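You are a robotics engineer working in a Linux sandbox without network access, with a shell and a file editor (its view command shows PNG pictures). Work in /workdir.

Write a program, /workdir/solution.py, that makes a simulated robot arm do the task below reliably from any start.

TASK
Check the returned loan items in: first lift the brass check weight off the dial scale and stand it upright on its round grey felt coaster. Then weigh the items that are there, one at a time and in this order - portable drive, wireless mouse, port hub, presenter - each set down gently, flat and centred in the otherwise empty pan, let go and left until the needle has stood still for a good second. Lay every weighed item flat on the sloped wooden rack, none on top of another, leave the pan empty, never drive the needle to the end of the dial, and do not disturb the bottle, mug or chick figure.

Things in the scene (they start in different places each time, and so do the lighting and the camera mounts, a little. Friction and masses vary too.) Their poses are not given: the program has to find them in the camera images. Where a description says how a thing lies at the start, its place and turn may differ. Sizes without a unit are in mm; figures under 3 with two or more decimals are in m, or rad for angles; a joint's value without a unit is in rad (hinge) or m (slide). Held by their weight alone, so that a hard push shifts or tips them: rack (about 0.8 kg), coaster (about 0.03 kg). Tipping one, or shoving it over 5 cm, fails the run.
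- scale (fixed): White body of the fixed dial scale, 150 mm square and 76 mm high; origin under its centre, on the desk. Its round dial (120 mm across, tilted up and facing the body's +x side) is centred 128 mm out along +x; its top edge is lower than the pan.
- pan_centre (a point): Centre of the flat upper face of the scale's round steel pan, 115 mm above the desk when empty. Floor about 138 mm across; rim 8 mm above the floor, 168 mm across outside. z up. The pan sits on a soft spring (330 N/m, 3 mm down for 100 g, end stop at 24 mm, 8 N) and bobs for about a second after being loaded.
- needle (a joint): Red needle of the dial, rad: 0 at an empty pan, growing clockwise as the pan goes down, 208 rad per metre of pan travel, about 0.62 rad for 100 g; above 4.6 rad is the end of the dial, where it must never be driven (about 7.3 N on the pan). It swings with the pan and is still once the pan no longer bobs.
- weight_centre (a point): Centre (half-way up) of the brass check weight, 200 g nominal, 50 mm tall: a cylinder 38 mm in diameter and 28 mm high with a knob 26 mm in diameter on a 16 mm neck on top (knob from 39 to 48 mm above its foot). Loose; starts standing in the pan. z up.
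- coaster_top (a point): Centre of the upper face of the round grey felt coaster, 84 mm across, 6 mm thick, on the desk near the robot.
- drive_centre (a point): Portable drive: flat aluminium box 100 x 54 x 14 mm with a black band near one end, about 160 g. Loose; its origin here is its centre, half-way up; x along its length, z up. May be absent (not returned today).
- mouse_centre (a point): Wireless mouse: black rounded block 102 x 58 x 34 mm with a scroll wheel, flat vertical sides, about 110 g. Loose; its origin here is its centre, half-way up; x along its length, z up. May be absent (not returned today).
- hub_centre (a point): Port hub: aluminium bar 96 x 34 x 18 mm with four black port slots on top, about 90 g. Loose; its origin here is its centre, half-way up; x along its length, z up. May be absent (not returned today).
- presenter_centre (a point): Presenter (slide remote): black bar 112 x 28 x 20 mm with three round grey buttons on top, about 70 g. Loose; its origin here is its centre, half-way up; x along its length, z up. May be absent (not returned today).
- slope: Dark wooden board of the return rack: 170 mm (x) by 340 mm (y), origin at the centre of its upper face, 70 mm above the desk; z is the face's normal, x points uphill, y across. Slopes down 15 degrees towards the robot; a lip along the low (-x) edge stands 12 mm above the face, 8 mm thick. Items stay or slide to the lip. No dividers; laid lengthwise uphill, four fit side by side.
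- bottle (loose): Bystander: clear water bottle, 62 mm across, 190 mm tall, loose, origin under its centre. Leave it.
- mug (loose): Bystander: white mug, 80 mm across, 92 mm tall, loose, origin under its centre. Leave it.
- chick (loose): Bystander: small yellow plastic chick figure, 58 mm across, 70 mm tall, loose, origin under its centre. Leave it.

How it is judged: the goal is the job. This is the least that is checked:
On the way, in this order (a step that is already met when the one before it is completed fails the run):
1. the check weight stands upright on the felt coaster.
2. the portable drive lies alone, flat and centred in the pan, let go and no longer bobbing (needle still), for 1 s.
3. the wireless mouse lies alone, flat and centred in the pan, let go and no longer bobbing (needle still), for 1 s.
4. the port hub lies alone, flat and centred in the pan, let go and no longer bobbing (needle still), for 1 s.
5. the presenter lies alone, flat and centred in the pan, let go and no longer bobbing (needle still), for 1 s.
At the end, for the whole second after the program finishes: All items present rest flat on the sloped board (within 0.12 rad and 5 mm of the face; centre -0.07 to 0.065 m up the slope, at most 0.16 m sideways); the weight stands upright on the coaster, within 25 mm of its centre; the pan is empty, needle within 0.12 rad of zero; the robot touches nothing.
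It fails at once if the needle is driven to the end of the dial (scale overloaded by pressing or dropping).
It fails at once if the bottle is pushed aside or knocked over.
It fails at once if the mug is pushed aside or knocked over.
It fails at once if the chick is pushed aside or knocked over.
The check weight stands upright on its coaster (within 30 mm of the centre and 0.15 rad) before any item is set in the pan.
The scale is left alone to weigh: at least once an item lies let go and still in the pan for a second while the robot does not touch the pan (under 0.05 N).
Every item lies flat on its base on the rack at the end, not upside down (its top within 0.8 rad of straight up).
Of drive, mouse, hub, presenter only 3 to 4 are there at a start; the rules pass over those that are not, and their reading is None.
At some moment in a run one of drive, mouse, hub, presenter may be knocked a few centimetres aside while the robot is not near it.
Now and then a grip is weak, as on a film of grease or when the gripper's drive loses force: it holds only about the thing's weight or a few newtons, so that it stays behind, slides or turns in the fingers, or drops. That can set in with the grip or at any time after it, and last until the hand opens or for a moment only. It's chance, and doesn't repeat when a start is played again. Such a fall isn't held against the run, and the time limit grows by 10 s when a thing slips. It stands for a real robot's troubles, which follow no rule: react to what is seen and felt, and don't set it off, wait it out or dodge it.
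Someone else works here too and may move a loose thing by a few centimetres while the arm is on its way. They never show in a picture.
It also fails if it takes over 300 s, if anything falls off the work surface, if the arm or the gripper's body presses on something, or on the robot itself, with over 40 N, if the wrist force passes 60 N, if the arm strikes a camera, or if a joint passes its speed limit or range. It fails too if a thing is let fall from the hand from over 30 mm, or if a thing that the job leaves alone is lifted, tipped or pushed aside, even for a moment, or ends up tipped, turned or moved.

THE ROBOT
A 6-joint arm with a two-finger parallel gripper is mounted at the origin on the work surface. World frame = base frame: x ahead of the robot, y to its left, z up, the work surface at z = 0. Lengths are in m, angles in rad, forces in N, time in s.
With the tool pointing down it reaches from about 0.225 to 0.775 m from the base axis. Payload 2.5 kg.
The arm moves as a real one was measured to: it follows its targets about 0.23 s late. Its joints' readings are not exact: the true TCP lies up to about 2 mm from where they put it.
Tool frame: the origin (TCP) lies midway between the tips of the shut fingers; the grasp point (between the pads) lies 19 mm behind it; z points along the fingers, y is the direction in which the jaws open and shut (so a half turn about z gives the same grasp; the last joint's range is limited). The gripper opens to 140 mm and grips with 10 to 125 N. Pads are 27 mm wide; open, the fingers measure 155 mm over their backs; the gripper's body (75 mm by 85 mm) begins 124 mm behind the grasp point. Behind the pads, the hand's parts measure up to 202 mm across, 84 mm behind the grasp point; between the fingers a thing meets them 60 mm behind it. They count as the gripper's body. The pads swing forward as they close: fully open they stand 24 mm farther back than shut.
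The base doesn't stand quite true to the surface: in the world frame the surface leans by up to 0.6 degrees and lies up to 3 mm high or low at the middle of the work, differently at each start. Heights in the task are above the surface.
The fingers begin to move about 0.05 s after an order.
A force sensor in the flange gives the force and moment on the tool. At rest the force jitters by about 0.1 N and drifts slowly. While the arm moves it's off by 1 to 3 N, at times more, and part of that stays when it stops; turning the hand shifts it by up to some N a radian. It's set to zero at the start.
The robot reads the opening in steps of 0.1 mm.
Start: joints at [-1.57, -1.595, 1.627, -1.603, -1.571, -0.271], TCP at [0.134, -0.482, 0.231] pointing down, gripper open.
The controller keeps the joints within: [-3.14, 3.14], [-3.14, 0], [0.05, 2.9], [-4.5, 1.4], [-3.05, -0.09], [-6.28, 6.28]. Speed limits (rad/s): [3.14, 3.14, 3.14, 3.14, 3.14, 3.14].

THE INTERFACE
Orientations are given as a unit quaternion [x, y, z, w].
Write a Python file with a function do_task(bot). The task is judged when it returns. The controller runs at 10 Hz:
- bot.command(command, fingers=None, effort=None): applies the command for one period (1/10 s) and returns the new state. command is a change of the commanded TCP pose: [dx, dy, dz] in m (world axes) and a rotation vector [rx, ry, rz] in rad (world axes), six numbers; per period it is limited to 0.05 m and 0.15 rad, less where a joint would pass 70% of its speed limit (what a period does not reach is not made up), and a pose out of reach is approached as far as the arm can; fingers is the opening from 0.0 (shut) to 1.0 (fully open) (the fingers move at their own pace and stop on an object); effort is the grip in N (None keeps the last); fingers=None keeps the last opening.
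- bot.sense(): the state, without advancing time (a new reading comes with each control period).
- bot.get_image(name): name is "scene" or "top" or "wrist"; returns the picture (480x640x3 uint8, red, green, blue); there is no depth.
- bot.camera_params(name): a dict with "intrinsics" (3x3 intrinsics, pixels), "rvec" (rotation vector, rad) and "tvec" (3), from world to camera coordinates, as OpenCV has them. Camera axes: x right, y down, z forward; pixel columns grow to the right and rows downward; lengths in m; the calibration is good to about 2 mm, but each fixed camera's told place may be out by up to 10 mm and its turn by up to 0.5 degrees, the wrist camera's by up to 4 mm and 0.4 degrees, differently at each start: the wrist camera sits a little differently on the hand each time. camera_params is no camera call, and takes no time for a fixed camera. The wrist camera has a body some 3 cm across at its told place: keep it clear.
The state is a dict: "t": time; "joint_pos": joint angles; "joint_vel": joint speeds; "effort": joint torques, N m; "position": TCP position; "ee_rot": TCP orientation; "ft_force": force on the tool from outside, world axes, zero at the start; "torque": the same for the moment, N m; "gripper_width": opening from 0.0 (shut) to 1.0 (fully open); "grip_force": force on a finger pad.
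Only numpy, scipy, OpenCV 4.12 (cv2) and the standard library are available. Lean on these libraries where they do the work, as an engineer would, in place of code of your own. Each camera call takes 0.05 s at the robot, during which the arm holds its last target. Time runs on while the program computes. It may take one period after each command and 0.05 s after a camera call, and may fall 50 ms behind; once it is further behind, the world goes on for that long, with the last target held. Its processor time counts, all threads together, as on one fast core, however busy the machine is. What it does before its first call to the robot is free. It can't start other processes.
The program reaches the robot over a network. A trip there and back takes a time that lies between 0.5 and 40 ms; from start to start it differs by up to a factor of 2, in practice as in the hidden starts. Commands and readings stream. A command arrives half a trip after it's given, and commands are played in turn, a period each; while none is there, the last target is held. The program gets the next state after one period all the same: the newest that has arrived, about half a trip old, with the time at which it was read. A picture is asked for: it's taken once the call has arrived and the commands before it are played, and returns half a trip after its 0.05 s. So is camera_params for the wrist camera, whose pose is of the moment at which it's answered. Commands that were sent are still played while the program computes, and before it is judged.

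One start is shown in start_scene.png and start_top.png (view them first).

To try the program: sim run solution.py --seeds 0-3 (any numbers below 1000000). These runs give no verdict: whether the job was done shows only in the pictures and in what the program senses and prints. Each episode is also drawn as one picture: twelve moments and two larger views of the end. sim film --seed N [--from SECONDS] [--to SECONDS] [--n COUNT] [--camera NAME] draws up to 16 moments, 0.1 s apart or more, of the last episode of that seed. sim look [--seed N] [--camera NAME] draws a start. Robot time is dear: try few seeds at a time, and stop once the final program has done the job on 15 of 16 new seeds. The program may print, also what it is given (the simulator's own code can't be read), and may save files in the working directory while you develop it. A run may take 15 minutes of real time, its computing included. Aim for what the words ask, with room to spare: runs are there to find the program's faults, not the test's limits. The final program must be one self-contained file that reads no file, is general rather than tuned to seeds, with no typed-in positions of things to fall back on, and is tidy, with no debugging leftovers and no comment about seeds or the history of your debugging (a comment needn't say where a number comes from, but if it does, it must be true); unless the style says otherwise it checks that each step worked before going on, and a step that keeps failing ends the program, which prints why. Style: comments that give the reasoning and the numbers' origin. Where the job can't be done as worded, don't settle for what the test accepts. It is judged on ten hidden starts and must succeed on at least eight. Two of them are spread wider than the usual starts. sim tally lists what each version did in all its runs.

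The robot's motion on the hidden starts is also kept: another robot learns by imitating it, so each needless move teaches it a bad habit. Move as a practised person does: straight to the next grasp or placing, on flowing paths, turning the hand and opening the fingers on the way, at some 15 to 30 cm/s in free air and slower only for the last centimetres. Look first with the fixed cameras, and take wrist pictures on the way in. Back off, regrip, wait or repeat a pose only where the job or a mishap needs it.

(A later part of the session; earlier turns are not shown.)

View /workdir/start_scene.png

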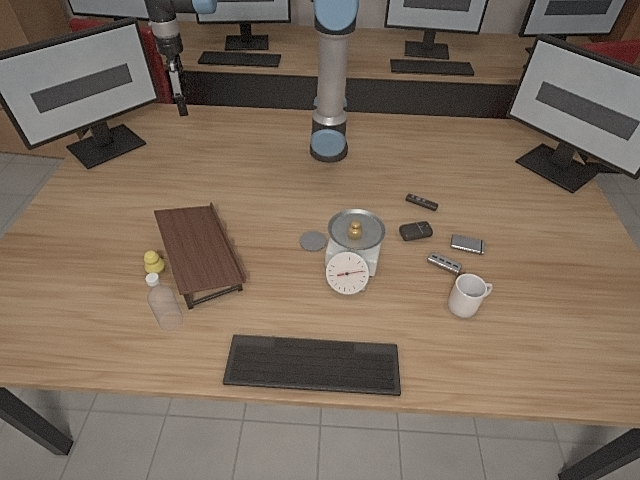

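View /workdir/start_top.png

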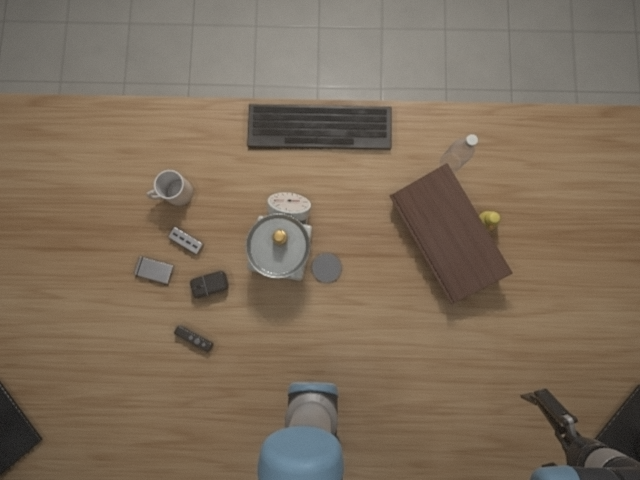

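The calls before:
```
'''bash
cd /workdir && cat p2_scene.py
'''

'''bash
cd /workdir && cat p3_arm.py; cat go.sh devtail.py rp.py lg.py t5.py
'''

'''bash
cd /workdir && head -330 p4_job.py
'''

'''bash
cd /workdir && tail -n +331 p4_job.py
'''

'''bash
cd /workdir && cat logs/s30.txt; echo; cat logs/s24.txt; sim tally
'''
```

```text


# ---------------------------------------------------------------------------------------------
# What is known about the scene
# ---------------------------------------------------------------------------------------------
RIM = circle(PAN_RIM_R, PAN_RIM, 64)
COASTER_EDGE = circle(COASTER_R, COASTER_THICK - 0.001)
DIAL = pose(DIAL_OUT, 0, DIAL_HEIGHT, 0, -DIAL_TILT)
HALF_TURN = np.arange(-12, 12) * np.pi / 24
FULL_TURN = np.r_[HALF_TURN, HALF_TURN + np.pi]

# How much too low a height comes out when judged by a thing's size in a wrist picture, and about
# its scatter: found by touching the surfaces afterwards. The drive's bevel makes it look small.
SEEN_LOW = {"pan": (0.0, 0.0012), "coaster": (0.0, 0.0025), "drive": (0.003, 0.0028),
            "hub": (0.0, 0.0025)}

# The marks on the items' tops, measured in wrist pictures, as (bright point, dark point) pairs.
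MARKS = {
    "drive": [[(0.040 + dx, y), (0.040, y)]
              for y in np.linspace(-0.021, 0.021, 5) for dx in (-0.007, 0.005)],
    "mouse": [[(0.009, y), (0.009 + dx, y)]
              for y in (-0.020, -0.013, -0.006, 0.006, 0.013, 0.020) for dx in (-0.005, 0.005)],
    "hub": [[(x + dx, y), (x + dx, 0)] for x in (-0.033, -0.011, 0.011, 0.033)
            for dx, y in ((-0.004, 0.009), (0.004, -0.009), (-0.004, -0.009), (0.004, 0.009))],
    "presenter": [[(x, 0), (x + dx, y)] for x, dx in ((0.034, 0.007), (0.014, 0.01), (0.014, -0.01),
                                                     (-0.006, -0.008), (0.034, -0.008))
                  for y in (-0.007, 0.007)],
}


class Thing:
    """The check weight or an item. Its frame has z up from what it rests on, x along its length."""

    def __init__(self, name, frame, on):
        self.name, self.frame = name, frame
        self.on = on            # "desk", "pan", "coaster", "rack", "hand", or None if lost
        self.rest = "base"      # after a fall it may lie on its "side" or its "top" instead
        self.fell = False       # so that which face is up has yet to be seen
        self.grams = None

    @property
    def size(self):
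        """Length, width and height as it lies."""
        if self.name == "weight":
            across = 2 * WEIGHT_R
            return (across, across, WEIGHT_TALL) if self.rest == "base" else (WEIGHT_TALL, across, across)
        length, width, height = ITEMS[self.name]
        return (length, height, width) if self.rest == "side" else (length, width, height)

    def lying(self, rest):
        other = copy.copy(self)
        other.rest = rest
        return other

    def pieces(self):
        """Corners of its convex pieces. A weight on its side has its knob towards +x."""
        length, width, height = self.size
        if self.name != "weight":
            return [box_corners((-length / 2, length / 2), (-width / 2, width / 2), (0, height))]
        body = np.eye(4) if self.rest == "base" else pose(-length / 2, 0, WEIGHT_R, 0, -np.pi / 2)
        return [apply(body, cylinder(WEIGHT_R, 0, WEIGHT_BODY)),
                apply(body, cylinder(0.008, WEIGHT_BODY, 0.039)),
                apply(body, cylinder(KNOB_R, 0.039, WEIGHT_TALL - 0.001))]

    def corners(self):
        return np.vstack(self.pieces())

    def outline(self, counts=(8, 4), inset=0.001):
        """An item's edge as seen from above: the bevel puts it about 1 mm in."""
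        (length, width, height), bevel = self.size, BEVEL[self.name]
        return rectangle(length - 2 * inset, width - 2 * inset, height - bevel, 1.5 * bevel, counts)

    def marks(self):
        pairs = np.array(MARKS[self.name])
        return np.dstack([pairs, np.full(pairs.shape[:2], self.size[2])])


class Desk:
    """The surface's height in the world frame: a plane, refined by each height that is measured."""

    def __init__(self):
        # Standard deviations a little inside the task's bounds of 3 mm and 0.6 degrees.
        self.information = np.diag(1 / np.array([0.0025, 0.007, 0.007]) ** 2)
        self.evidence = np.zeros(3)

    @staticmethod
    def terms(frame):
        return np.array([1.0, frame[0, 3] - np.mean(REACH), frame[1, 3]])

    def learn(self, frame, height, error, over=None):
        """Take in the height at `frame`, or by how much it exceeds that at `over`."""
        terms = self.terms(frame) - (0 if over is None else self.terms(over))
        self.information += np.outer(terms, terms) / error ** 2
        self.evidence += terms * height / error ** 2

    def height(self, frame):
        return self.terms(frame) @ np.linalg.solve(self.information, self.evidence)

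    def under(self, frame):
        return pose(*frame[:2, 3], self.height(frame), yaw_of(frame))


class Scene:
    """Poses of everything on the desk, and the ways of finding them in pictures."""

    # Maps of the whole work area are centred ahead of the base, and take in all the arm reaches.
    AREA, AREA_CELLS, CELL = pose(0.45), 185, 0.004

    def __init__(self, top, front):
        self.desk = Desk()
        self.things, self.bystanders, self.handle = {}, {}, []
        self.rack = self.coaster = None
        self.find_scale(top, front)
        front = front.moved(self.shift["scene"])
        self.find_rack(top)
        self.find_mug(top, front)
        self.find_coaster(top)
        self.find_items(top, front)
        self.find_bottle_and_chick(top, front)

    @property
    def items(self):
        return [self.things[name] for name in ITEMS if name in self.things]

    def solids(self, but=()):
        """Convex corner sets of what is known to be on the desk, to mask it in a picture."""
        out = {"body": apply(self.scale, box_corners((-0.075, 0.075), (-0.075, 0.075), (0, 0.076))),
               "pan": apply(self.pan, cylinder(PAN_RIM_R, -0.01, PAN_RIM)),
               "dial": apply(self.scale @ DIAL, cylinder(DIAL_R, -0.04, 0))}
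        if self.rack is not None:
            plan = box_corners(*[(-half, half) for half in RACK_HALF], (0,))
            out["rack"] = np.vstack([apply(self.rack, plan), apply(self.desk.under(self.rack), plan)])
        if self.coaster is not None:
            out["coaster"] = apply(self.coaster, cylinder(COASTER_R, 0, COASTER_THICK))
        for name, (frame, radius, tall) in self.bystanders.items():
            out[name] = apply(frame, cylinder(radius, 0, tall))
        for thing in self.things.values():
            if thing.on:
                out[thing.name] = apply(thing.frame, thing.corners())
        if "pan" in but:
            but = (*but, "body", "dial")
        return [corners for name, corners in out.items() if name not in but]

    def area_map(self, view, layer, height):
        """A layer over the work area, blank where hidden, behind the base or far out of reach."""
        plane, cells = self.AREA @ pose(z=height), self.AREA_CELLS
        steps = np.arange(-cells, cells + 1) * self.CELL
        x, y = np.meshgrid(steps + plane[0, 3], steps)
        near = (np.hypot(x, y) < REACH[1] + 0.25) & (x > 0.05)
        return view.rectify(layer * view.clear, plane, cells, self.CELL) * near, plane

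    def blobs(self, view, layer, radius, count, height=0.0):
        """Poses of the places where a layer stands out as a patch of about this radius."""
        image, plane = self.area_map(view, layer, height)
        filled = disc_mean(image, radius, self.CELL) - 0.7 * disc_mean(image, 0.085, self.CELL)
        found = []
        while len(found) < count and (not found or filled.max() > 0.08):
            found.append(peak_of(filled, plane, self.CELL)[0])
            row, col = np.unravel_index(filled.argmax(), filled.shape)
            cv2.circle(filled, (int(col), int(row)), int(0.045 / self.CELL), -1.0, -1)
        return found

    # ---- the first survey, with the fixed cameras -------------------------------------------

    def find_scale(self, top, front):
        """The pan is the large light grey disc with brass in it; the dial gives the heading."""
        pale, plane = self.area_map(top, top.grey * np.minimum(top.light / top.wood[0], 0.7), 0.11)
        brass = disc_mean(self.area_map(top, top.yellow, 0.11)[0], 0.05, self.CELL) > 0.02
        guess, _ = peak_of(disc_mean(pale, 0.075, self.CELL) + 0.3 * brass, plane, self.CELL)
        seen = []
        for view, reach in ((top, 0.07), (front, 0.046)):
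            guess, score = search(view, RIM, guess, reach, 0.002, view.grey)
            if score < 0.35:
                raise Failure("the scale's pan is not to be seen")
            seen.append(fit(view, RIM, guess, (0.005, 0.005, 0, 0, 0, 0), (3, 2))[0])
        # Each fixed camera is out by up to 2 cm on the desk: the pan ties them together.
        self.shift = {"top": np.eye(4), "scene": seen[0] @ inv(seen[1])}
        self.pan = pose(*seen[0][:2, 3], PAN_HEIGHT)

        foot, edge = pose(*seen[1][:2, 3]), circle(DIAL_R)
        tries = [search(front, edge, foot @ pose(yaw=yaw) @ DIAL, 0.012, 0.002, front.grey)
                 for yaw in np.arange(-1.0, 1.01, 0.1)]
        centre = max(tries, key=lambda found: found[1])[0]
        centre, _ = fit(front, edge, centre, (0.005, 0.005, 0, 0, 0, 0), (3, 2))
        heading = np.arctan2(*(centre[:2, 3] - foot[:2, 3])[::-1])
        self.scale = pose(*self.pan[:2, 3], 0, heading)
        # The dial is only ever read in this camera, so it is kept as a map onto its pixels.
        face = pose(*centre[:3, 3], heading, -DIAL_TILT)
        self.dial_to_pixels = front.intrinsics @ (front.to_camera @ face)[:3, [0, 1, 3]]
        self.needle_zero = 0.0
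        angle = self.needle(front.image)
        if angle is None:
            raise Failure("the scale's needle is not to be seen")
        self.things["weight"] = Thing("weight", self.pan @ pose(z=-angle / NEEDLE_PER_M), "pan")
        if not self.see_weight(top):
            raise Failure("the check weight is not to be seen in the pan")

    def find_rack(self, top):
        view = top.without(self.solids())
        red, plane = self.area_map(view, view.not_desk * (1 - view.grey), RACK_HEIGHT)
        guess, _ = peak_of(disc_mean(red, 0.08, self.CELL), plane, self.CELL)
        plan = rectangle(2 * RACK_HALF[0], 2 * RACK_HALF[1], counts=(8, 12))
        guess, _ = search(view, plan, guess, 0.12, 0.005, view.not_desk, FULL_TURN / 2)
        # The board slopes down towards the robot, so uphill points away from the base.
        yaw = yaw_of(guess) + np.pi * (guess[:2, 0] @ guess[:2, 3] < 0)
        self.rack = pose(*guess[:3, 3], yaw, RACK_SLOPE)
        if not self.see_rack(top, ignore=0):
            raise Failure("the rack is not to be seen")

    def find_mug(self, top, front):
        """A ring of the mug's size at the mug's height in both pictures at once."""
        views, rim, best = [v.without(self.solids()) for v in (top, front)], circle(MUG_R - 0.001), (0,)
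        for guess in self.blobs(views[0], top.grey, 0.035, 8, MUG_TALL):
            frame, first = search(views[0], rim, guess, 0.04, 0.002, top.grey)
            _, second = search(views[1], rim, frame, 0.014, 0.002, front.grey)
            best = max(best, (first + second, frame), key=lambda found: found[0])
        if best[0] < 0.8:
            raise Failure("the mug is not to be seen")
        mug = pose(*best[1][:2, 3])
        self.bystanders["mug"] = (mug, MUG_R, MUG_TALL)
        # The handle (to 77 mm out and 78 mm up, by the pictures) is taken to be wherever it
        # could be: in each direction in which the top camera does not see bare desk.
        spots = circle(0.060, 0.068, 24)[:, 0]
        self.handle = spots[top.sample(top.not_desk, apply(mug, spots)) > 0.25, :2]

    def find_coaster(self, top):
        view = top.without(self.solids())
        tries = [search(view, COASTER_EDGE, guess, 0.024, 0.002, view.grey)
                 for guess in self.blobs(view, view.grey, 0.035, 10)]
        guess, score = max(tries, key=lambda found: found[1])
        if score < 0.55:
            raise Failure("the coaster is not to be seen")
        self.coaster, _ = fit(view, COASTER_EDGE, guess, (0.004, 0.004, 0, 0, 0, 0), (3, 2))

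    def find_items(self, top, front):
        """Score each kind of item at each blob, then share the blobs out among the kinds."""
        top, front = top.without(self.solids()), front.without(self.solids())
        kinds = [Thing(name, None, "desk") for name in ITEMS]
        tries = [[self.match_item(kind, top, front, guess) for kind in kinds]
                 for guess in self.blobs(top, top.not_desk, 0.02, 14)
                 if REACH[0] - 0.05 < np.hypot(*guess[:2, 3]) < REACH[1] + 0.05]
        spots, taken = [], []       # a long item gives two blobs: keep the better
        for found in sorted(tries, key=lambda found: -max(score for _, score in found)):
            centre = max(found, key=lambda match: match[1])[0]
            if all(apart(centre, other) > 0.03 for other in taken):
                spots.append(found)
                taken.append(centre)
        scores = np.array([[score for _, score in found] for found in spots]).reshape(-1, len(kinds))
        log("survey", scores.max(1).round(2))
        least = 0.75                # true matches scored over 0.85, other blobs under 0.68
        for spot, k in zip(*optimize.linear_sum_assignment(-np.maximum(scores, least))):
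            if scores[spot, k] > least:
                kinds[k].frame = spots[spot][k][0]
                self.things[kinds[k].name] = kinds[k]
        if len(self.items) < 3:
            raise Failure(f"only {len(self.items)} items are to be seen, and at least 3 are there")

    @staticmethod
    def match_item(kind, top, front, guess):
        frame, score = search(top, kind.outline(inset=0), guess, 0.04, 0.0025, top.not_desk, HALF_TURN)
        frame, _ = fit(top, kind.outline((16, 8)), frame, (0.004, 0.004, 0, 0, 0, 0.1), (3, 2))
        # Drive and mouse are alike in outline, as are hub and presenter, but one of each pair
        # is black. Glare can whiten it in one picture, hardly in both.
        length, width, height = kind.size
        face = rectangle(0.8 * length, 0.6 * width, height)[:, 0]
        around = rectangle(length + 0.04, width + 0.04)[:, 0]
        other, seen = search(front, kind.outline(), frame, 0.015, 0.0025, front.not_desk)
        shade = min(np.median(view.sample(view.light, apply(at, face)))
                    / np.percentile(view.sample(view.light, apply(at, around)), 60)
                    for view, at in [(top, frame)] + [(front, other)] * (seen > 0.45))
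        pale = np.clip((shade - 0.66) / 0.1, -1, 1)
        return frame, score + 0.1 * (-pale if kind.name in BLACK else pale)

    def find_bottle_and_chick(self, top, front):
        top, front = (view.without(self.solids(but=("rack",))) for view in (top, front))
        yellow, plane = self.area_map(top, top.yellow, CHICK_TALL / 2)
        chick, share = peak_of(disc_mean(yellow, 0.02, self.CELL), plane, self.CELL)
        if share > 0.3:     # else it is hidden behind something taller, which is kept clear of
< truncated lines 279-362 >
... "fixed" * view.fixed, (inv(level) @ found)[:2, 3], yaw_of(inv(level) @ found), score, share)
        if score < 0.42 or share < 0.55:
            return False
        if not view.fixed or apart(found, level) >= ignore:
            self.rack = found @ tilt
            for item in self.items:
                if item.on == "rack":
                    item.frame = found @ inv(level) @ item.frame
        return True

    def resting(self, frame, on):
        """The pose of something that lies under or over `frame` on the desk, rack, pan or coaster."""
        if on == "rack":
            slope = self.rack[:3, 2]
            sunk = (frame[:3, 3] - self.rack[:3, 3]) @ slope / slope[2]
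            local = inv(self.rack) @ pose(z=-sunk) @ frame
            return self.rack @ pose(*local[:2, 3], 0, yaw_of(local))
        above = {"desk": 0.0, "coaster": COASTER_THICK, "pan": PAN_HEIGHT - 0.003}[on]
        return self.desk.under(frame) @ pose(z=above)

    def support_at(self, frame):
        if apart(frame, self.pan) < PAN_FLOOR_R:
            return "pan"
        if (np.abs((inv(self.rack) @ self.resting(frame, "rack"))[:2, 3]) < RACK_HALF).all():
            return "rack"
        return "coaster" if apart(frame, self.coaster) < COASTER_R else "desk"

    def seek_weight(self, view, weight, frame, reach):
        """Best pose near `frame` for the weight as it lies, and how well it covers the brass."""
        cell, height = 0.0015, frame[2, 3] + weight.size[2] / 2
        plane, cells = pose(*frame[:2, 3], height), int((reach + 0.04) / cell)
        view = view.without(self.solids(but=set(self.things) | {"pan", "rack", "coaster"}))
        clear = view.rectify(view.clear, plane, cells, cell) > 0
        brass = (view.rectify(view.yellow, plane, cells, cell) > 0.3) & clear
        brass = cv2.morphologyEx(brass.astype(np.uint8), cv2.MORPH_CLOSE, np.ones((5, 5)))
        count, labels, stats, centres = cv2.connectedComponentsWithStats(brass)
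        if count < 2:
            return frame, 0.0
        k = 1 + stats[1:, cv2.CC_STAT_AREA].argmax()
        brass, best = labels == k, (frame, 0.0)
        for yaw in FULL_TURN[::2] if weight.rest == "side" else (yaw_of(frame),):
            at = pose(*(frame[:2, 3] + (centres[k] - cells) * cell), frame[2, 3], yaw)
            for _ in range(2):      # draw it, move it so that the centres agree, draw it again
                drawn = np.zeros(brass.shape, np.uint8)
                for piece in weight.pieces():
                    corners = (view.onto(apply(at, piece), height) - plane[:3, 3])[:, :2] / cell + cells
                    cv2.fillConvexPoly(drawn, cv2.convexHull(np.rint(corners).astype(np.int32)), 1)
                drawn = (cv2.erode(drawn, np.ones((3, 3))) > 0) & clear     # its rim mirrors, dully
                if drawn.any():
                    at[:2, 3] += (centres[k] - np.argwhere(drawn).mean(axis=0)[::-1]) * cell
            best = max(best, (at, (drawn & brass).sum() / (drawn | brass).sum()), key=lambda m: m[1])
        return best

    def see_weight(self, view):
        """Update the weight's pose, and see whether it stands or lies."""
        weight = self.things["weight"]
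        rests = ("base", "side") if weight.fell and not view.fixed else (weight.rest,)
        tries = [(*self.seek_weight(view, weight.lying(rest), weight.frame, 0.06), rest) for rest in rests]
        log("weight", "fixed" * view.fixed, [(round(t[1], 2), t[2]) for t in tries], (tries[0][0] - weight.frame)[:2, 3])
        # The two look alike from some sides, so a change must show clearly.
        frame, score, rest = max(tries, key=lambda m: m[1] + 0.05 * (m[2] == weight.rest))
        if score < (0.2 if view.fixed else 0.4):
            return False
        weight.frame, weight.rest = frame, rest
        return True

    def seek_item(self, view, item, frame, on, reach):
        """Best pose and score for an item lying near `frame` on the given support."""
        view = view.without(self.solids(but=(item.name, on)))
        if on == "pan":
            # Colour tells nothing on steel, but the black items are darker.
            steel = np.median(view.sample(view.tone, apply(self.pan, circle(0.06)[:, 0]))[:, 0])
            region = 0.4 + (steel - view.tone[..., 0]) / 0.5 if item.name in BLACK else None
        elif on == "rack":
            red = view.rgb[0] - view.rgb[1]
            board = view.sample(red, apply(self.rack, line((0.06, -0.15, 0), (0.06, 0.15, 0), 30)[:, 0]))
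            region = np.clip(1.5 - 1.8 * red / max(np.percentile(board, 70), 12), 0, 1)
        else:
            region = view.not_desk
        # On the desk colour is enough. Elsewhere the marks help, if they are up and not too
        # fine to see, as the mouse's are from afar.
        marked = (on in ("pan", "rack") and item.rest == "base"
                  and not (view.fixed and item.name == "mouse"))
        kinds = [(FULL_TURN, item.marks())] * marked + [(HALF_TURN, None)] * (item.fell or not marked)
        cell = 0.003 if reach > 0.09 else 0.0025 if view.fixed else 0.002
        guess, score = max((search(view, item.outline(), frame, reach, cell, region, yaws, marks, 0.05)
                            for yaws, marks in kinds), key=lambda match: match[1])
        found, _ = fit(view, item.outline((16, 8)), guess, (0.003, 0.003, 0, 0, 0, 0.06),
                       (3, 2) if view.fixed else (5, 3, 3))
        return found, score

    def see_item(self, view, item, reach=0.05, farther=0.12):
        """Update an item's pose, if it shows near its last place or clearly somewhat farther off."""
        shown = view.shows(apply(item.frame, item.outline()[:, 0]))
        if shown < 0.4:
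            return False
        least = 0.5 if item.on in ("pan", "rack") else 0.6
        found, score = self.seek_item(view, item, item.frame, item.on, reach)
        if score < least + 0.05 and farther and item.on != "pan":
            other = self.seek_item(view, item, item.frame, item.on, farther)
            found, score = other if other[1] > max(least, score) + 0.08 else (found, score)
        turned = wrap(yaw_of(found) - yaw_of(item.frame), np.pi)
        log("see", item.name, item.on, "fixed" * view.fixed, (inv(item.frame) @ found)[:2, 3], turned, score, shown)
        if score < least:
            return False
        # A fixed camera is too far out itself to be believed on small changes.
        if not view.fixed or apart(found, item.frame) > 0.015 or abs(turned) > 0.2:
            item.frame = found
        return True

    def see_face(self, view, item):
        """After a fall, from close above: is it the top, with its marks, that is up?

        The drive's band shows on both its large faces, so either passes for its top.
        """
        def match(rest, marks=None):
            return search(view, item.lying(rest).outline(), item.frame, 0.008, 0.001,
                          view.not_desk if item.on == "desk" else None, (0, np.pi), marks)

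        terms = 2 if item.on == "desk" else 1       # that each score is the mean of, marks aside
        flat, on_side = match("top"), match("side")
        contrast = (terms + 1) * match("base", item.lying("base").marks())[1] - terms * flat[1]
        log("face", item.name, contrast, flat[1], on_side[1])
        item.fell, item.rest = False, "base" if contrast > 0.35 else "top"
        if item.rest == "top" and on_side[1] > flat[1]:
            item.rest, item.frame = "side", on_side[0]

    def measure_height(self, view, item):
        """An aluminium item's size in the picture tells its distance; black ones have no crisp edge."""
        if item.on == "desk" and item.name in SEEN_LOW and item.rest == "base" and not item.fell:
            found, share = fit(view, item.outline((20, 16), inset=0), item.frame,
                               (0.004, 0.004, 0.005, 0, 0, 0.1), (5, 4, 4), view.warmth)
            if share > 0.8:
                self.learn_height(item.name, found, found[2, 3])

    def seek_lost(self, view, thing, in_pan):
        """Look for a fallen thing, on each face: (score, pose, support, face) of the best match."""
        weight, places = thing.name == "weight", []
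        if in_pan:
            places = [(self.resting(self.pan, "pan"), "pan", 0.05)]
        elif not view.fixed:
            places = [(self.resting(thing.frame, on), on, 0.1) for on in ("desk", "rack")]
        else:
            bare = view.without(self.solids())
            spots = self.blobs(bare, view.yellow if weight else view.not_desk, 0.015, 8)
            places = [(self.desk.under(spot), "desk", 0.04) for spot in spots
                      if np.hypot(*spot[:2, 3]) < REACH[1] + 0.03]
            places += [(self.rack @ pose(0, y), "rack", 0.08) for y in (-0.08, 0.08)]
        best = (0.0, None, None, None)
        for (frame, on, reach), rest in itertools.product(places, ("base", "side")):
            if weight:
                found, score = self.seek_weight(view, thing.lying(rest), frame, reach)
                score += 0.2
            else:
                found, score = self.seek_item(view, thing.lying(rest), frame, on, reach)
            actual = self.support_at(found)
            log("lost", thing.name, "fixed" * view.fixed, on, actual, rest, found[:3, 3], score)
            if actual == on or (actual, on) == ("coaster", "desk"):
                score += 0.04 * (rest == "base")    # much the likelier
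                best = max(best, (score, self.resting(found, actual), actual, rest), key=lambda m: m[0])
        return best

    def needle(self, image):
        """The needle's angle in a scene picture, or None if it does not show."""
        cell, cells = 0.001, 50
        grid = np.array([[cell, 0, -cells * cell], [0, cell, -cells * cell], [0, 0, 1]])
        face = cv2.warpPerspective(image, self.dial_to_pixels @ grid, (2 * cells + 1,) * 2,
                                   flags=cv2.INTER_LINEAR | cv2.WARP_INVERSE_MAP).astype(np.float32)
        y, x = np.mgrid[-cells:cells + 1, -cells:cells + 1] * cell
        up, right, radius = -x, y, np.hypot(x, y)       # as seen by someone facing the dial
        inner = radius < 0.042                          # the marks lie farther out
        # Darker than the paper round it, which takes out shadows, and tinged red.
        paper = cv2.morphologyEx(face[..., 1], cv2.MORPH_CLOSE, np.ones((15, 15))) + 1
        red = face[..., 0] - face[..., 1]
        red -= np.median(red[inner])
        ink = np.clip(0.85 - face[..., 1] / paper, 0, None) * np.clip(red / 4, 0, 1) * inner
        if red[inner].max() < 6 or ink.sum() < 8:
            return None
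        # The line through tail and tip does not depend on knowing the hub's place exactly.
        spread = np.cov([up[inner], right[inner]], aweights=ink[inner])
        angle = 0.5 * np.arctan2(2 * spread[0, 1], spread[0, 0] - spread[1, 1])
        # The tail is thick and ends 30 mm from the black hub; the tip is thin and runs on.
        along = up * np.cos(angle) + right * np.sin(angle)
        hub = np.where(radius < 0.008, cv2.GaussianBlur(face[..., 0], (0, 0), 2), np.inf).argmin()
        along -= along.flat[hub]
        vote = np.sign(along) * np.select([np.abs(along) > 0.034, np.abs(along) > 0.026,
                                           np.abs(along) > 0.008], [2, 0, -1])
        angle += np.pi * ((ink * vote).sum() < 0)
        return (angle - self.needle_zero + 0.8) % (2 * np.pi) - 0.8

    # ---- room to move ------------------------------------------------------------------------

    def obstacles(self, but=()):
        """Rounded upright prisms: x, y, yaw, half length, half width, radius, top, top's slope."""
        def prism(frame, a, b, radius, top, slope=0.0):
            return [*frame[:2, 3], yaw_of(frame), a, b, radius, frame[2, 3] + top, slope]

        a, b = RACK_HALF
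        rows = {
            "pan": prism(self.pan, 0, 0, PAN_RIM_R, PAN_RIM),
            "body": prism(self.scale, 0.070, 0.070, 0.005, 0.076),
            "dial": prism(self.scale @ pose(0.115), 0.03, 0.04, 0.02, 0.113),
            "rack": prism(self.rack, a, b, 0, 0, np.tan(RACK_SLOPE)),
            "lip": prism(self.rack @ pose(-a - LIP_THICK / 2), LIP_THICK / 2 + 0.002, b, 0, LIP_HIGH),
            "coaster": prism(self.coaster, 0, 0, COASTER_R, COASTER_THICK),
        }
        # Touching a bystander fails the job, so they are given 8 mm more.
        for name, (frame, radius, tall) in self.bystanders.items():
            rows[name] = prism(frame, 0, 0, radius + 0.008, tall + 0.008)
        for i, spot in enumerate(self.handle):
            rows[f"handle {i}"] = prism(self.bystanders["mug"][0] @ pose(*spot), 0, 0, 0.023, 0.084)
        for thing in self.things.values():
            if thing.on not in ("hand", None):
                length, width, height = thing.size
                corner = WEIGHT_R if length == width else 0.003
                rows[thing.name] = prism(thing.frame, length / 2 - corner, width / 2 - corner, corner,
                                         height, thing.frame[2, 0])
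        if "pan" in but:
            but = (*but, "dial")
        return np.array([row for name, row in rows.items() if name not in but], np.float32)


def clearance(prisms, frames, points):
    """For each frame, the least distance from the points, carried in it, to any prism."""
    frames = np.reshape(frames, (-1, 4, 4))
    world = (points @ frames[:, :3, :3].transpose(0, 2, 1) + frames[:, None, :3, 3]).astype(np.float32)
    x, y, yaw, a, b, radius, top, slope = prisms.T
    dx, dy = world[..., :1] - x, world[..., 1:2] - y
    u, v = dx * np.cos(yaw) + dy * np.sin(yaw), dy * np.cos(yaw) - dx * np.sin(yaw)

    def outside(p, q):      # signed distance to the quadrant in which both are negative
        return np.sqrt(np.maximum(p, 0) ** 2 + np.maximum(q, 0) ** 2) + np.minimum(np.maximum(p, q), 0)

    beside = outside(np.abs(u) - a, np.abs(v) - b) - radius
    return outside(beside, world[..., 2:] - top - slope * np.clip(u, -a, a)).min(axis=(1, 2))


def hand_points(width):
    """Points on the outside of the hand and wrist, in the tool frame (compare hand_parts)."""
    inner, tip = width / 2, -swing(width)
    pad, link = np.linspace(-PAD_HALF, PAD_HALF, 3), (-0.019, 0.019)
    finger = [box_corners(pad, (inner, inner + PAD_THICK), (tip,)),
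              box_corners(pad, (inner + 0.016,), (tip - 0.042,)),
              box_corners(pad, (inner + 0.033,), (tip - 0.068,)),
              box_corners(link, (inner + 0.033,), (tip - 0.086,))]
    for share in (0.33, 0.67, 1.0):
        finger.append(finger[3] * (1 - share) + share * box_corners(link, (0.068,), (-0.155,)))
    finger = np.vstack(finger)
    body = box_corners((-0.0375, 0.0375), (-0.0425, 0.0425), (-0.143, -0.21))
    camera = box_corners((0.095,), (0.0, 0.05), (-0.2,))
    wrist = np.vstack([circle(0.055, -0.28, 4)[:, 0], circle(0.12, -0.36, 6)[:, 0]])
    return np.vstack([finger, finger * (1, -1, 1), body, camera, wrist])
```

```text


# ---------------------------------------------------------------------------------------------
# The arm
# ---------------------------------------------------------------------------------------------
PERIOD = 0.1
CRUISE, ACCELERATION, BRAKING = 0.28, 0.7, 0.22     # gentler braking: slow only on arrival
METRES_PER_RAD = 0.26       # holds turning to 1.1 rad/s, which with the base's swing added stays
                            # under the 2.2 rad/s at which the controller would cut a command short
PASSING_GAP = 0.015
# Lifts the heaviest thing several times over, yet lets it slide in the pads rather than press
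# hard if it meets a surface early: the arm itself is so stiff that 2 mm too deep passes 60 N.
GRIP = 13.0
DOWN = np.diag([1.0, -1.0, -1.0, 1.0])      # tool frame pointing down into a frame's xy plane


def smooth(u):
    u = np.clip(u, 0, 1)
    return u * u * (3 - 2 * u)


def turn_between(a, b):
    return Rotation.from_matrix(b[:3, :3] @ a[:3, :3].T).as_rotvec()


def separation(a, b):
    """How far the hand is from one pose to another, counting the turn as well."""
    return max(np.linalg.norm(a[:3, 3] - b[:3, 3]), 0.2 * np.linalg.norm(turn_between(a, b)))


def blend(a, b, shares):
    """Poses at the given shares of the way from a to b."""
    shares = np.atleast_1d(shares)[:, None]
    out = np.tile(np.eye(4), (len(shares), 1, 1))
    out[:, :3, :3] = Rotation.from_rotvec(shares * turn_between(a, b)).as_matrix() @ a[:3, :3]
    out[:, :3, 3] = a[:3, 3] + shares * (b[:3, 3] - a[:3, 3])
    return out


def arch(start, goal, lift, rise, drop, land):
    """Poses along a path: `lift` straight up, over, `land` straight down, with rounded corners.

    The corners stand `rise` above the start and `drop` above the goal. The hand turns only
    between the straight ends, which are the first and the last 8 poses.
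    """
    a, b = start[:3, 3], goal[:3, 3]
    first, second = a + rise * UP, b + drop * UP
    span = np.linalg.norm(second - first)
    leg = (second - first) * min(0.5, 0.14 / max(span, 1e-6))
    t = np.arange(1, 13)[:, None] / 12

    def corner(p, q, r):
        return (1 - t) ** 2 * p + 2 * t * (1 - t) * q + t ** 2 * r

    over = np.vstack([corner(a + lift * UP, first, first + leg),
                      first + leg + t * (second - first - 2 * leg),
                      corner(second - leg, second, b + land * UP)])
    radius = np.hypot(over[:, 0], over[:, 1])       # go round the base, not through it
    nearest = min(REACH[0] + 0.04, np.hypot(*a[:2]), np.hypot(*b[:2]))
    over[:, :2] *= np.maximum(nearest / radius, 1)[:, None]
    run = np.cumsum(np.linalg.norm(np.diff(over, axis=0, prepend=[a + lift * UP]), axis=1) + 1e-5)
    frames = blend(start, goal, np.r_[np.zeros(8), smooth(run / run[-1]), np.ones(8)])
    frames[:, :3, 3] = np.vstack([np.linspace(a, a + lift * UP, 8), over,
                                  np.linspace(b + land * UP, b, 9)[1:]])
    return frames


def timed(frames, speed):
    """One pose per period along a path, starting at `speed` and ending at rest."""
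    turns = Rotation.from_matrix(frames[:, :3, :3])
    moves = np.diff(frames[:, :3, 3], axis=0)
    steps = np.maximum(np.linalg.norm(moves, axis=1),
                       METRES_PER_RAD * (turns[1:] * turns[:-1].inv()).magnitude()) + 1e-7
    knots = np.r_[0, np.cumsum(steps)]
    run = np.linspace(0, knots[-1], 150)
    place = np.stack([np.interp(run, knots, frames[:, k, 3]) for k in range(3)], axis=1)
    bend = np.linalg.norm(ndimage.gaussian_filter1d(
        np.gradient(np.gradient(place, run, axis=0), run, axis=0), 2, axis=0), axis=1)
    left = run[-1] - run
    limit = np.minimum(CRUISE, np.sqrt(ACCELERATION / (bend + 1e-3)))
    limit = np.minimum(limit, np.sqrt(2 * BRAKING * left + 2 * ACCELERATION * np.maximum(left - 0.05, 0)))
    limit[0] = speed
    # No faster anywhere than can be reached from, or brought down to, the limit anywhere else.
    pace = np.sqrt((limit ** 2 + 2 * ACCELERATION * np.abs(run[:, None] - run)).min(axis=1))
    times = np.r_[0, np.cumsum(2 * np.diff(run) / (pace[1:] + pace[:-1] + 1e-9))]
    count = max(int(np.ceil(times[-1] / PERIOD)), 1)
    at = np.interp(np.arange(1, count + 1) / count * times[-1], times, run)
    out = np.tile(np.eye(4), (count, 1, 1))
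    out[:, :3, :3] = Slerp(knots, turns)(np.minimum(at, knots[-1])).as_matrix()
    out[:, :3, 3] = np.stack([np.interp(at, knots, frames[:, k, 3]) for k in range(3)], axis=1)
    return list(out)


class Arm:
    """The robot as absolute poses, and pictures with their cameras' poses."""

    def __init__(self, bot):
        self.bot, self.state = bot, bot.sense()
        self.target, self.speed, self.opening = self.tool, 0.0, self.width
        self.cameras = {}
        for name in ("top", "scene", "wrist"):
            told = bot.camera_params(name)
            frame = inv(rigid(np.ravel(told["tvec"]), Rotation.from_rotvec(np.ravel(told["rvec"]))))
            self.cameras[name] = (np.array(told["intrinsics"]), frame)
        self.mount = self.measure_mount()

    @staticmethod
    def tool_in(state):
        return rigid(state["position"], Rotation.from_quat(state["ee_rot"]))

    @property
    def tool(self):
        return self.tool_in(self.state)

    @property
    def width(self):
        return self.state["gripper_width"] * FULL_OPEN

    def measure_mount(self):
        """The wrist camera's true pose on the hand, from where it sees the open fingertips."""
        intrinsics, frame = self.cameras["wrist"]
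        told = inv(self.tool) @ frame
        view, tip = View(self.bot.get_image("wrist"), intrinsics, np.eye(4)), -swing(self.width)
        edges = []
        for y in (-self.width / 2, self.width / 2):
            edges += [line((-0.0125, y, tip), (0.0125, y, tip), 14),
                      line((PAD_HALF, y, tip), (PAD_HALF, y + 0.0065 * np.sign(y), tip), 8)]
        edges = carried(inv(told), np.concatenate(edges))
        error, share = fit(view, edges, np.eye(4), [0.003] * 3 + [0.004] * 3, (14, 8, 4, 2, 2),
                           view.light / 100)
        log("mount", error[:3, 3], share)
        if share < 0.6:
            raise Failure("the wrist camera does not show the fingertips")
        # This alone puts the camera 4 mm too far forward, as touching the pan it had measured showed.
        return pose(z=-0.004) @ told @ inv(error)

    def step(self, frame=None, opening=None):
        frame = self.target if frame is None else frame
        if opening is not None:
            self.opening = min(opening, FULL_OPEN)
        shift = frame[:3, 3] - self.target[:3, 3]
        self.state = self.bot.command(np.r_[shift, turn_between(self.target, frame)],
                                      self.opening / FULL_OPEN, GRIP)
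        self.target, self.speed = frame, np.linalg.norm(shift) / PERIOD

    def picture(self, name):
        """A picture, and the tool's pose when it was taken: 0.05 s before the call's end."""
        before = self.bot.sense()
        image = self.bot.get_image(name)
        after = self.state = self.bot.sense()
        share = np.clip(1 - 0.05 / max(after["t"] - before["t"], 0.05), 0, 1)
        return image, blend(self.tool_in(before), self.tool_in(after), share)[0]

    def look(self, name):
        image, tool = self.picture(name)
        intrinsics, frame = self.cameras[name]
        if name == "wrist":
            view = View(image, intrinsics, tool @ self.mount, fixed=False)
            parts = [apply(tool, part) for part in hand_parts(self.width)]
        else:
            view, parts = View(image, intrinsics, frame), arm_parts(self.state)
        for part in parts:
            view.hide(part)
        return view, tool
#!/bin/bash
# usage: go.sh seeds [extra dev file]
mkdir -p logs; cat p1_vision.py p2_scene.py p3_arm.py p4_job.py $2 devtail.py > dev.py
sim run dev.py --seeds $1 > run.log 2>&1
python3 - <<'P'
import re,os
t=open('run.log').read()
for blk in re.split(r'(?m)^(?=seed \d+:)',t):
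    m=re.match(r'seed (\d+):',blk); k=re.search(r'KEY (\d+)',blk)
    if m and k:
        for e in('pkl','txt'): os.rename(f'logs/h{k[1]}.{e}',f'logs/s{m[1]}.{e}')
print(re.sub(r'\(forces smoothed.*?\)','',t))
P

import pickle as _pk, os as _os, traceback as _tb, time as _time
_real=do_task
class _Bot:
    def __init__(s,b):
        s.b=b; k='%d'%(int(abs(b.camera_params('top')['tvec']).sum()*1e7)); print('KEY',k)
        s.f=open('/workdir/logs/h%s.pkl'%k,'wb',buffering=0); s.t=open('/workdir/logs/h%s.txt'%k,'w',buffering=1)
    def w(s,*r): s.f.write(_pk.dumps(r))
    def command(s,c,f=None,e=None):
        r=s.b.command(c,f,e); s.w('cmd',c,f,r); return r
    def sense(s):
        r=s.b.sense(); s.w('sense',r); return r
    def get_image(s,n):
        r=s.b.get_image(n); s.n=getattr(s,'n',0)+1
        s.w('img',n,r if s.n<=3 else cv2.imencode('.jpg',r,[1,90 if n=='scene' else 99,cv2.IMWRITE_JPEG_SAMPLING_FACTOR,cv2.IMWRITE_JPEG_SAMPLING_FACTOR_444])[1],s.b.sense()); return r
    def camera_params(s,n):
        r=s.b.camera_params(n); s.w('par',n,r); return r
def do_task(bot):
    global log,print
    B=_Bot(bot); np.set_printoptions(precision=4,suppress=True,linewidth=200)
    def log(*a): B.t.write('%6.2f '%bot.sense()['t']+' '.join('%.4f'%x if isinstance(x,(float,np.floating)) else str(x) for x in a)+'\n')
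    import builtins
    def print(*a): builtins.print(*a); log('PRINT',*a)
    try: _real(B)
    except Exception: print(_tb.format_exc())
"""offline replay helpers"""
from lg import read,np,cv2
exec(''.join(open(f).read() for f in('p1_vision.py','p2_scene.py','p3_arm.py','p4_job.py')))
def log(*a): print(*[('%.4f'%x if isinstance(x,(float,np.floating)) else x) for x in a])
class Fake:
    def __init__(s,seed):
        s.R=read(seed); s.par={r[1]:r[2] for r in s.R if r[0]=='par'}; s.i=0; s.st=[r[1] for r in s.R if r[0]=='sense'][0]; s.t=0
    def camera_params(s,n): return s.par[n]
    def sense(s): return s.st
    def seek(s,t,n):
        k=min((i for i,r in enumerate(s.R) if r[0]=='img' and r[1]==n),key=lambda i:abs(s.R[i][3]['t']-t)); s.t=t; s.st=s.R[k-1][-1] if s.R[k-1][0]=='sense' else s.R[k][3]; return k
    def get_image(s,n):
        k=s.seek(s.t,n); s.st=s.R[k][3]; return s.R[k][2]
def job(seed):
    b=Fake(seed); return Job(b),b
def view(J,b,t,n='wrist'): b.seek(t,n); return J.look(n)
def draw(im,v,o,f,c=(0,255,0)):
    for p in v.project(apply(f,o[:,0] if o.ndim==3 else o)): cv2.circle(im,tuple(np.rint(p).astype(int)),1,c,-1)
from common import *
import sys
def read(s):
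    f=open(f'/workdir/logs/s{s}.pkl','rb'); R=[]
    while True:
        try: r=pickle.load(f)
        except Exception: return R
        if r[0]=='img' and r[2].ndim<3: r=(r[0],r[1],cv2.imdecode(r[2],1),r[3])
        R.append(r)
if __name__=='__main__':
    s,mode=sys.argv[1:3]; a,b=map(float,sys.argv[3:5]); R=read(s)
    if mode=='f':
        for r in R:
            if r[0]=='cmd' and a<=r[3]['t']<=b:
                x=r[3]; print('%.2f'%x['t'],x['position'],x['ft_force'].round(1),x['torque'].round(2),'w %.1f g %.1f'%(x['gripper_width']*140,x['grip_force']))
    else:
        ims=[]
        for r in R:
            if r[0]=='img' and r[1] in mode.split(',') and a<=r[3]['t']<=b:
                im=r[2].copy(); cv2.putText(im,'%.2f'%r[3]['t'],(5,20),0,.7,(255,255,0),2); ims.append(im)
        ims=ims[:12]; n=3 if len(ims)<=9 else 4; ims+=[ims[0]*0]*(-len(ims)%n)
        o=np.vstack([np.hstack(ims[i:i+n]) for i in range(0,len(ims),n)])
        cv2.imwrite('pics/o.png',cv2.resize(o,None,fx=3/n,fy=3/n,interpolation=cv2.INTER_AREA)[...,::-1])
from common import load,pickle,np,cv2
import time,sys
exec(open('p1_vision.py').read()+open('p2_scene.py').read())
def mk(d,n):
    p=d[n+'_p']; v=View(d[n],p['intrinsics'],inv(rigid(p['tvec'],Rotation.from_rotvec(p['rvec']))))
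    for h in arm_parts(d['s']): v.hide(h)
    return v
def draw(im,v,o,f,c=(0,255,0),k=1):
    for p in v.project(apply(f,o[:,0])): cv2.circle(im,tuple(((p+.5)*k).astype(int)),0,c,-1)
ims=[]; a,b=map(int,sys.argv[1:3])
for i in range(a,b):
    d=load(i); top,sc=mk(d,'top'),mk(d,'scene'); t=time.time()
    im=top.image.copy(); im[top.clear==0]//=2
    try: S=Scene(top,sc)
    except Failure as e: print(i,'FAIL',e); ims.append(im[90:400,70:570]);continue
    print(i,'%.2fs'%(time.time()-t),S.needle(sc.image),[t.name[0] for t in S.items])
    draw(im,top,RIM,S.pan); draw(im,top,circle(.06),S.scale@DIAL); draw(im,top,COASTER_EDGE,S.coaster); draw(im,top,S.rack_outline(top),S.rack)
    draw(im,top,circle(.019,.025),S.things['weight'].frame,(255,0,0))
    for t in S.items:
        draw(im,top,t.outline((16,8)),t.frame); cv2.putText(im,t.name[0],tuple(top.project(t.frame[:3,3]).astype(int)+[10,-10]),0,.5,(0,0,255),2)
    for f,r,h in S.bystanders.values(): draw(im,top,circle(r,h),f,(255,0,0))
    cv2.putText(im,str(i),(80,110),0,.6,(255,255,255),2)
    ims.append(im[90:400,70:570])
ims+=[ims[0]*0]*(-len(ims)%4)
cv2.imwrite('pics/o.png',np.vstack([np.hstack(ims[i:i+4]) for i in range(0,len(ims),4)])[...,::-1])
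```

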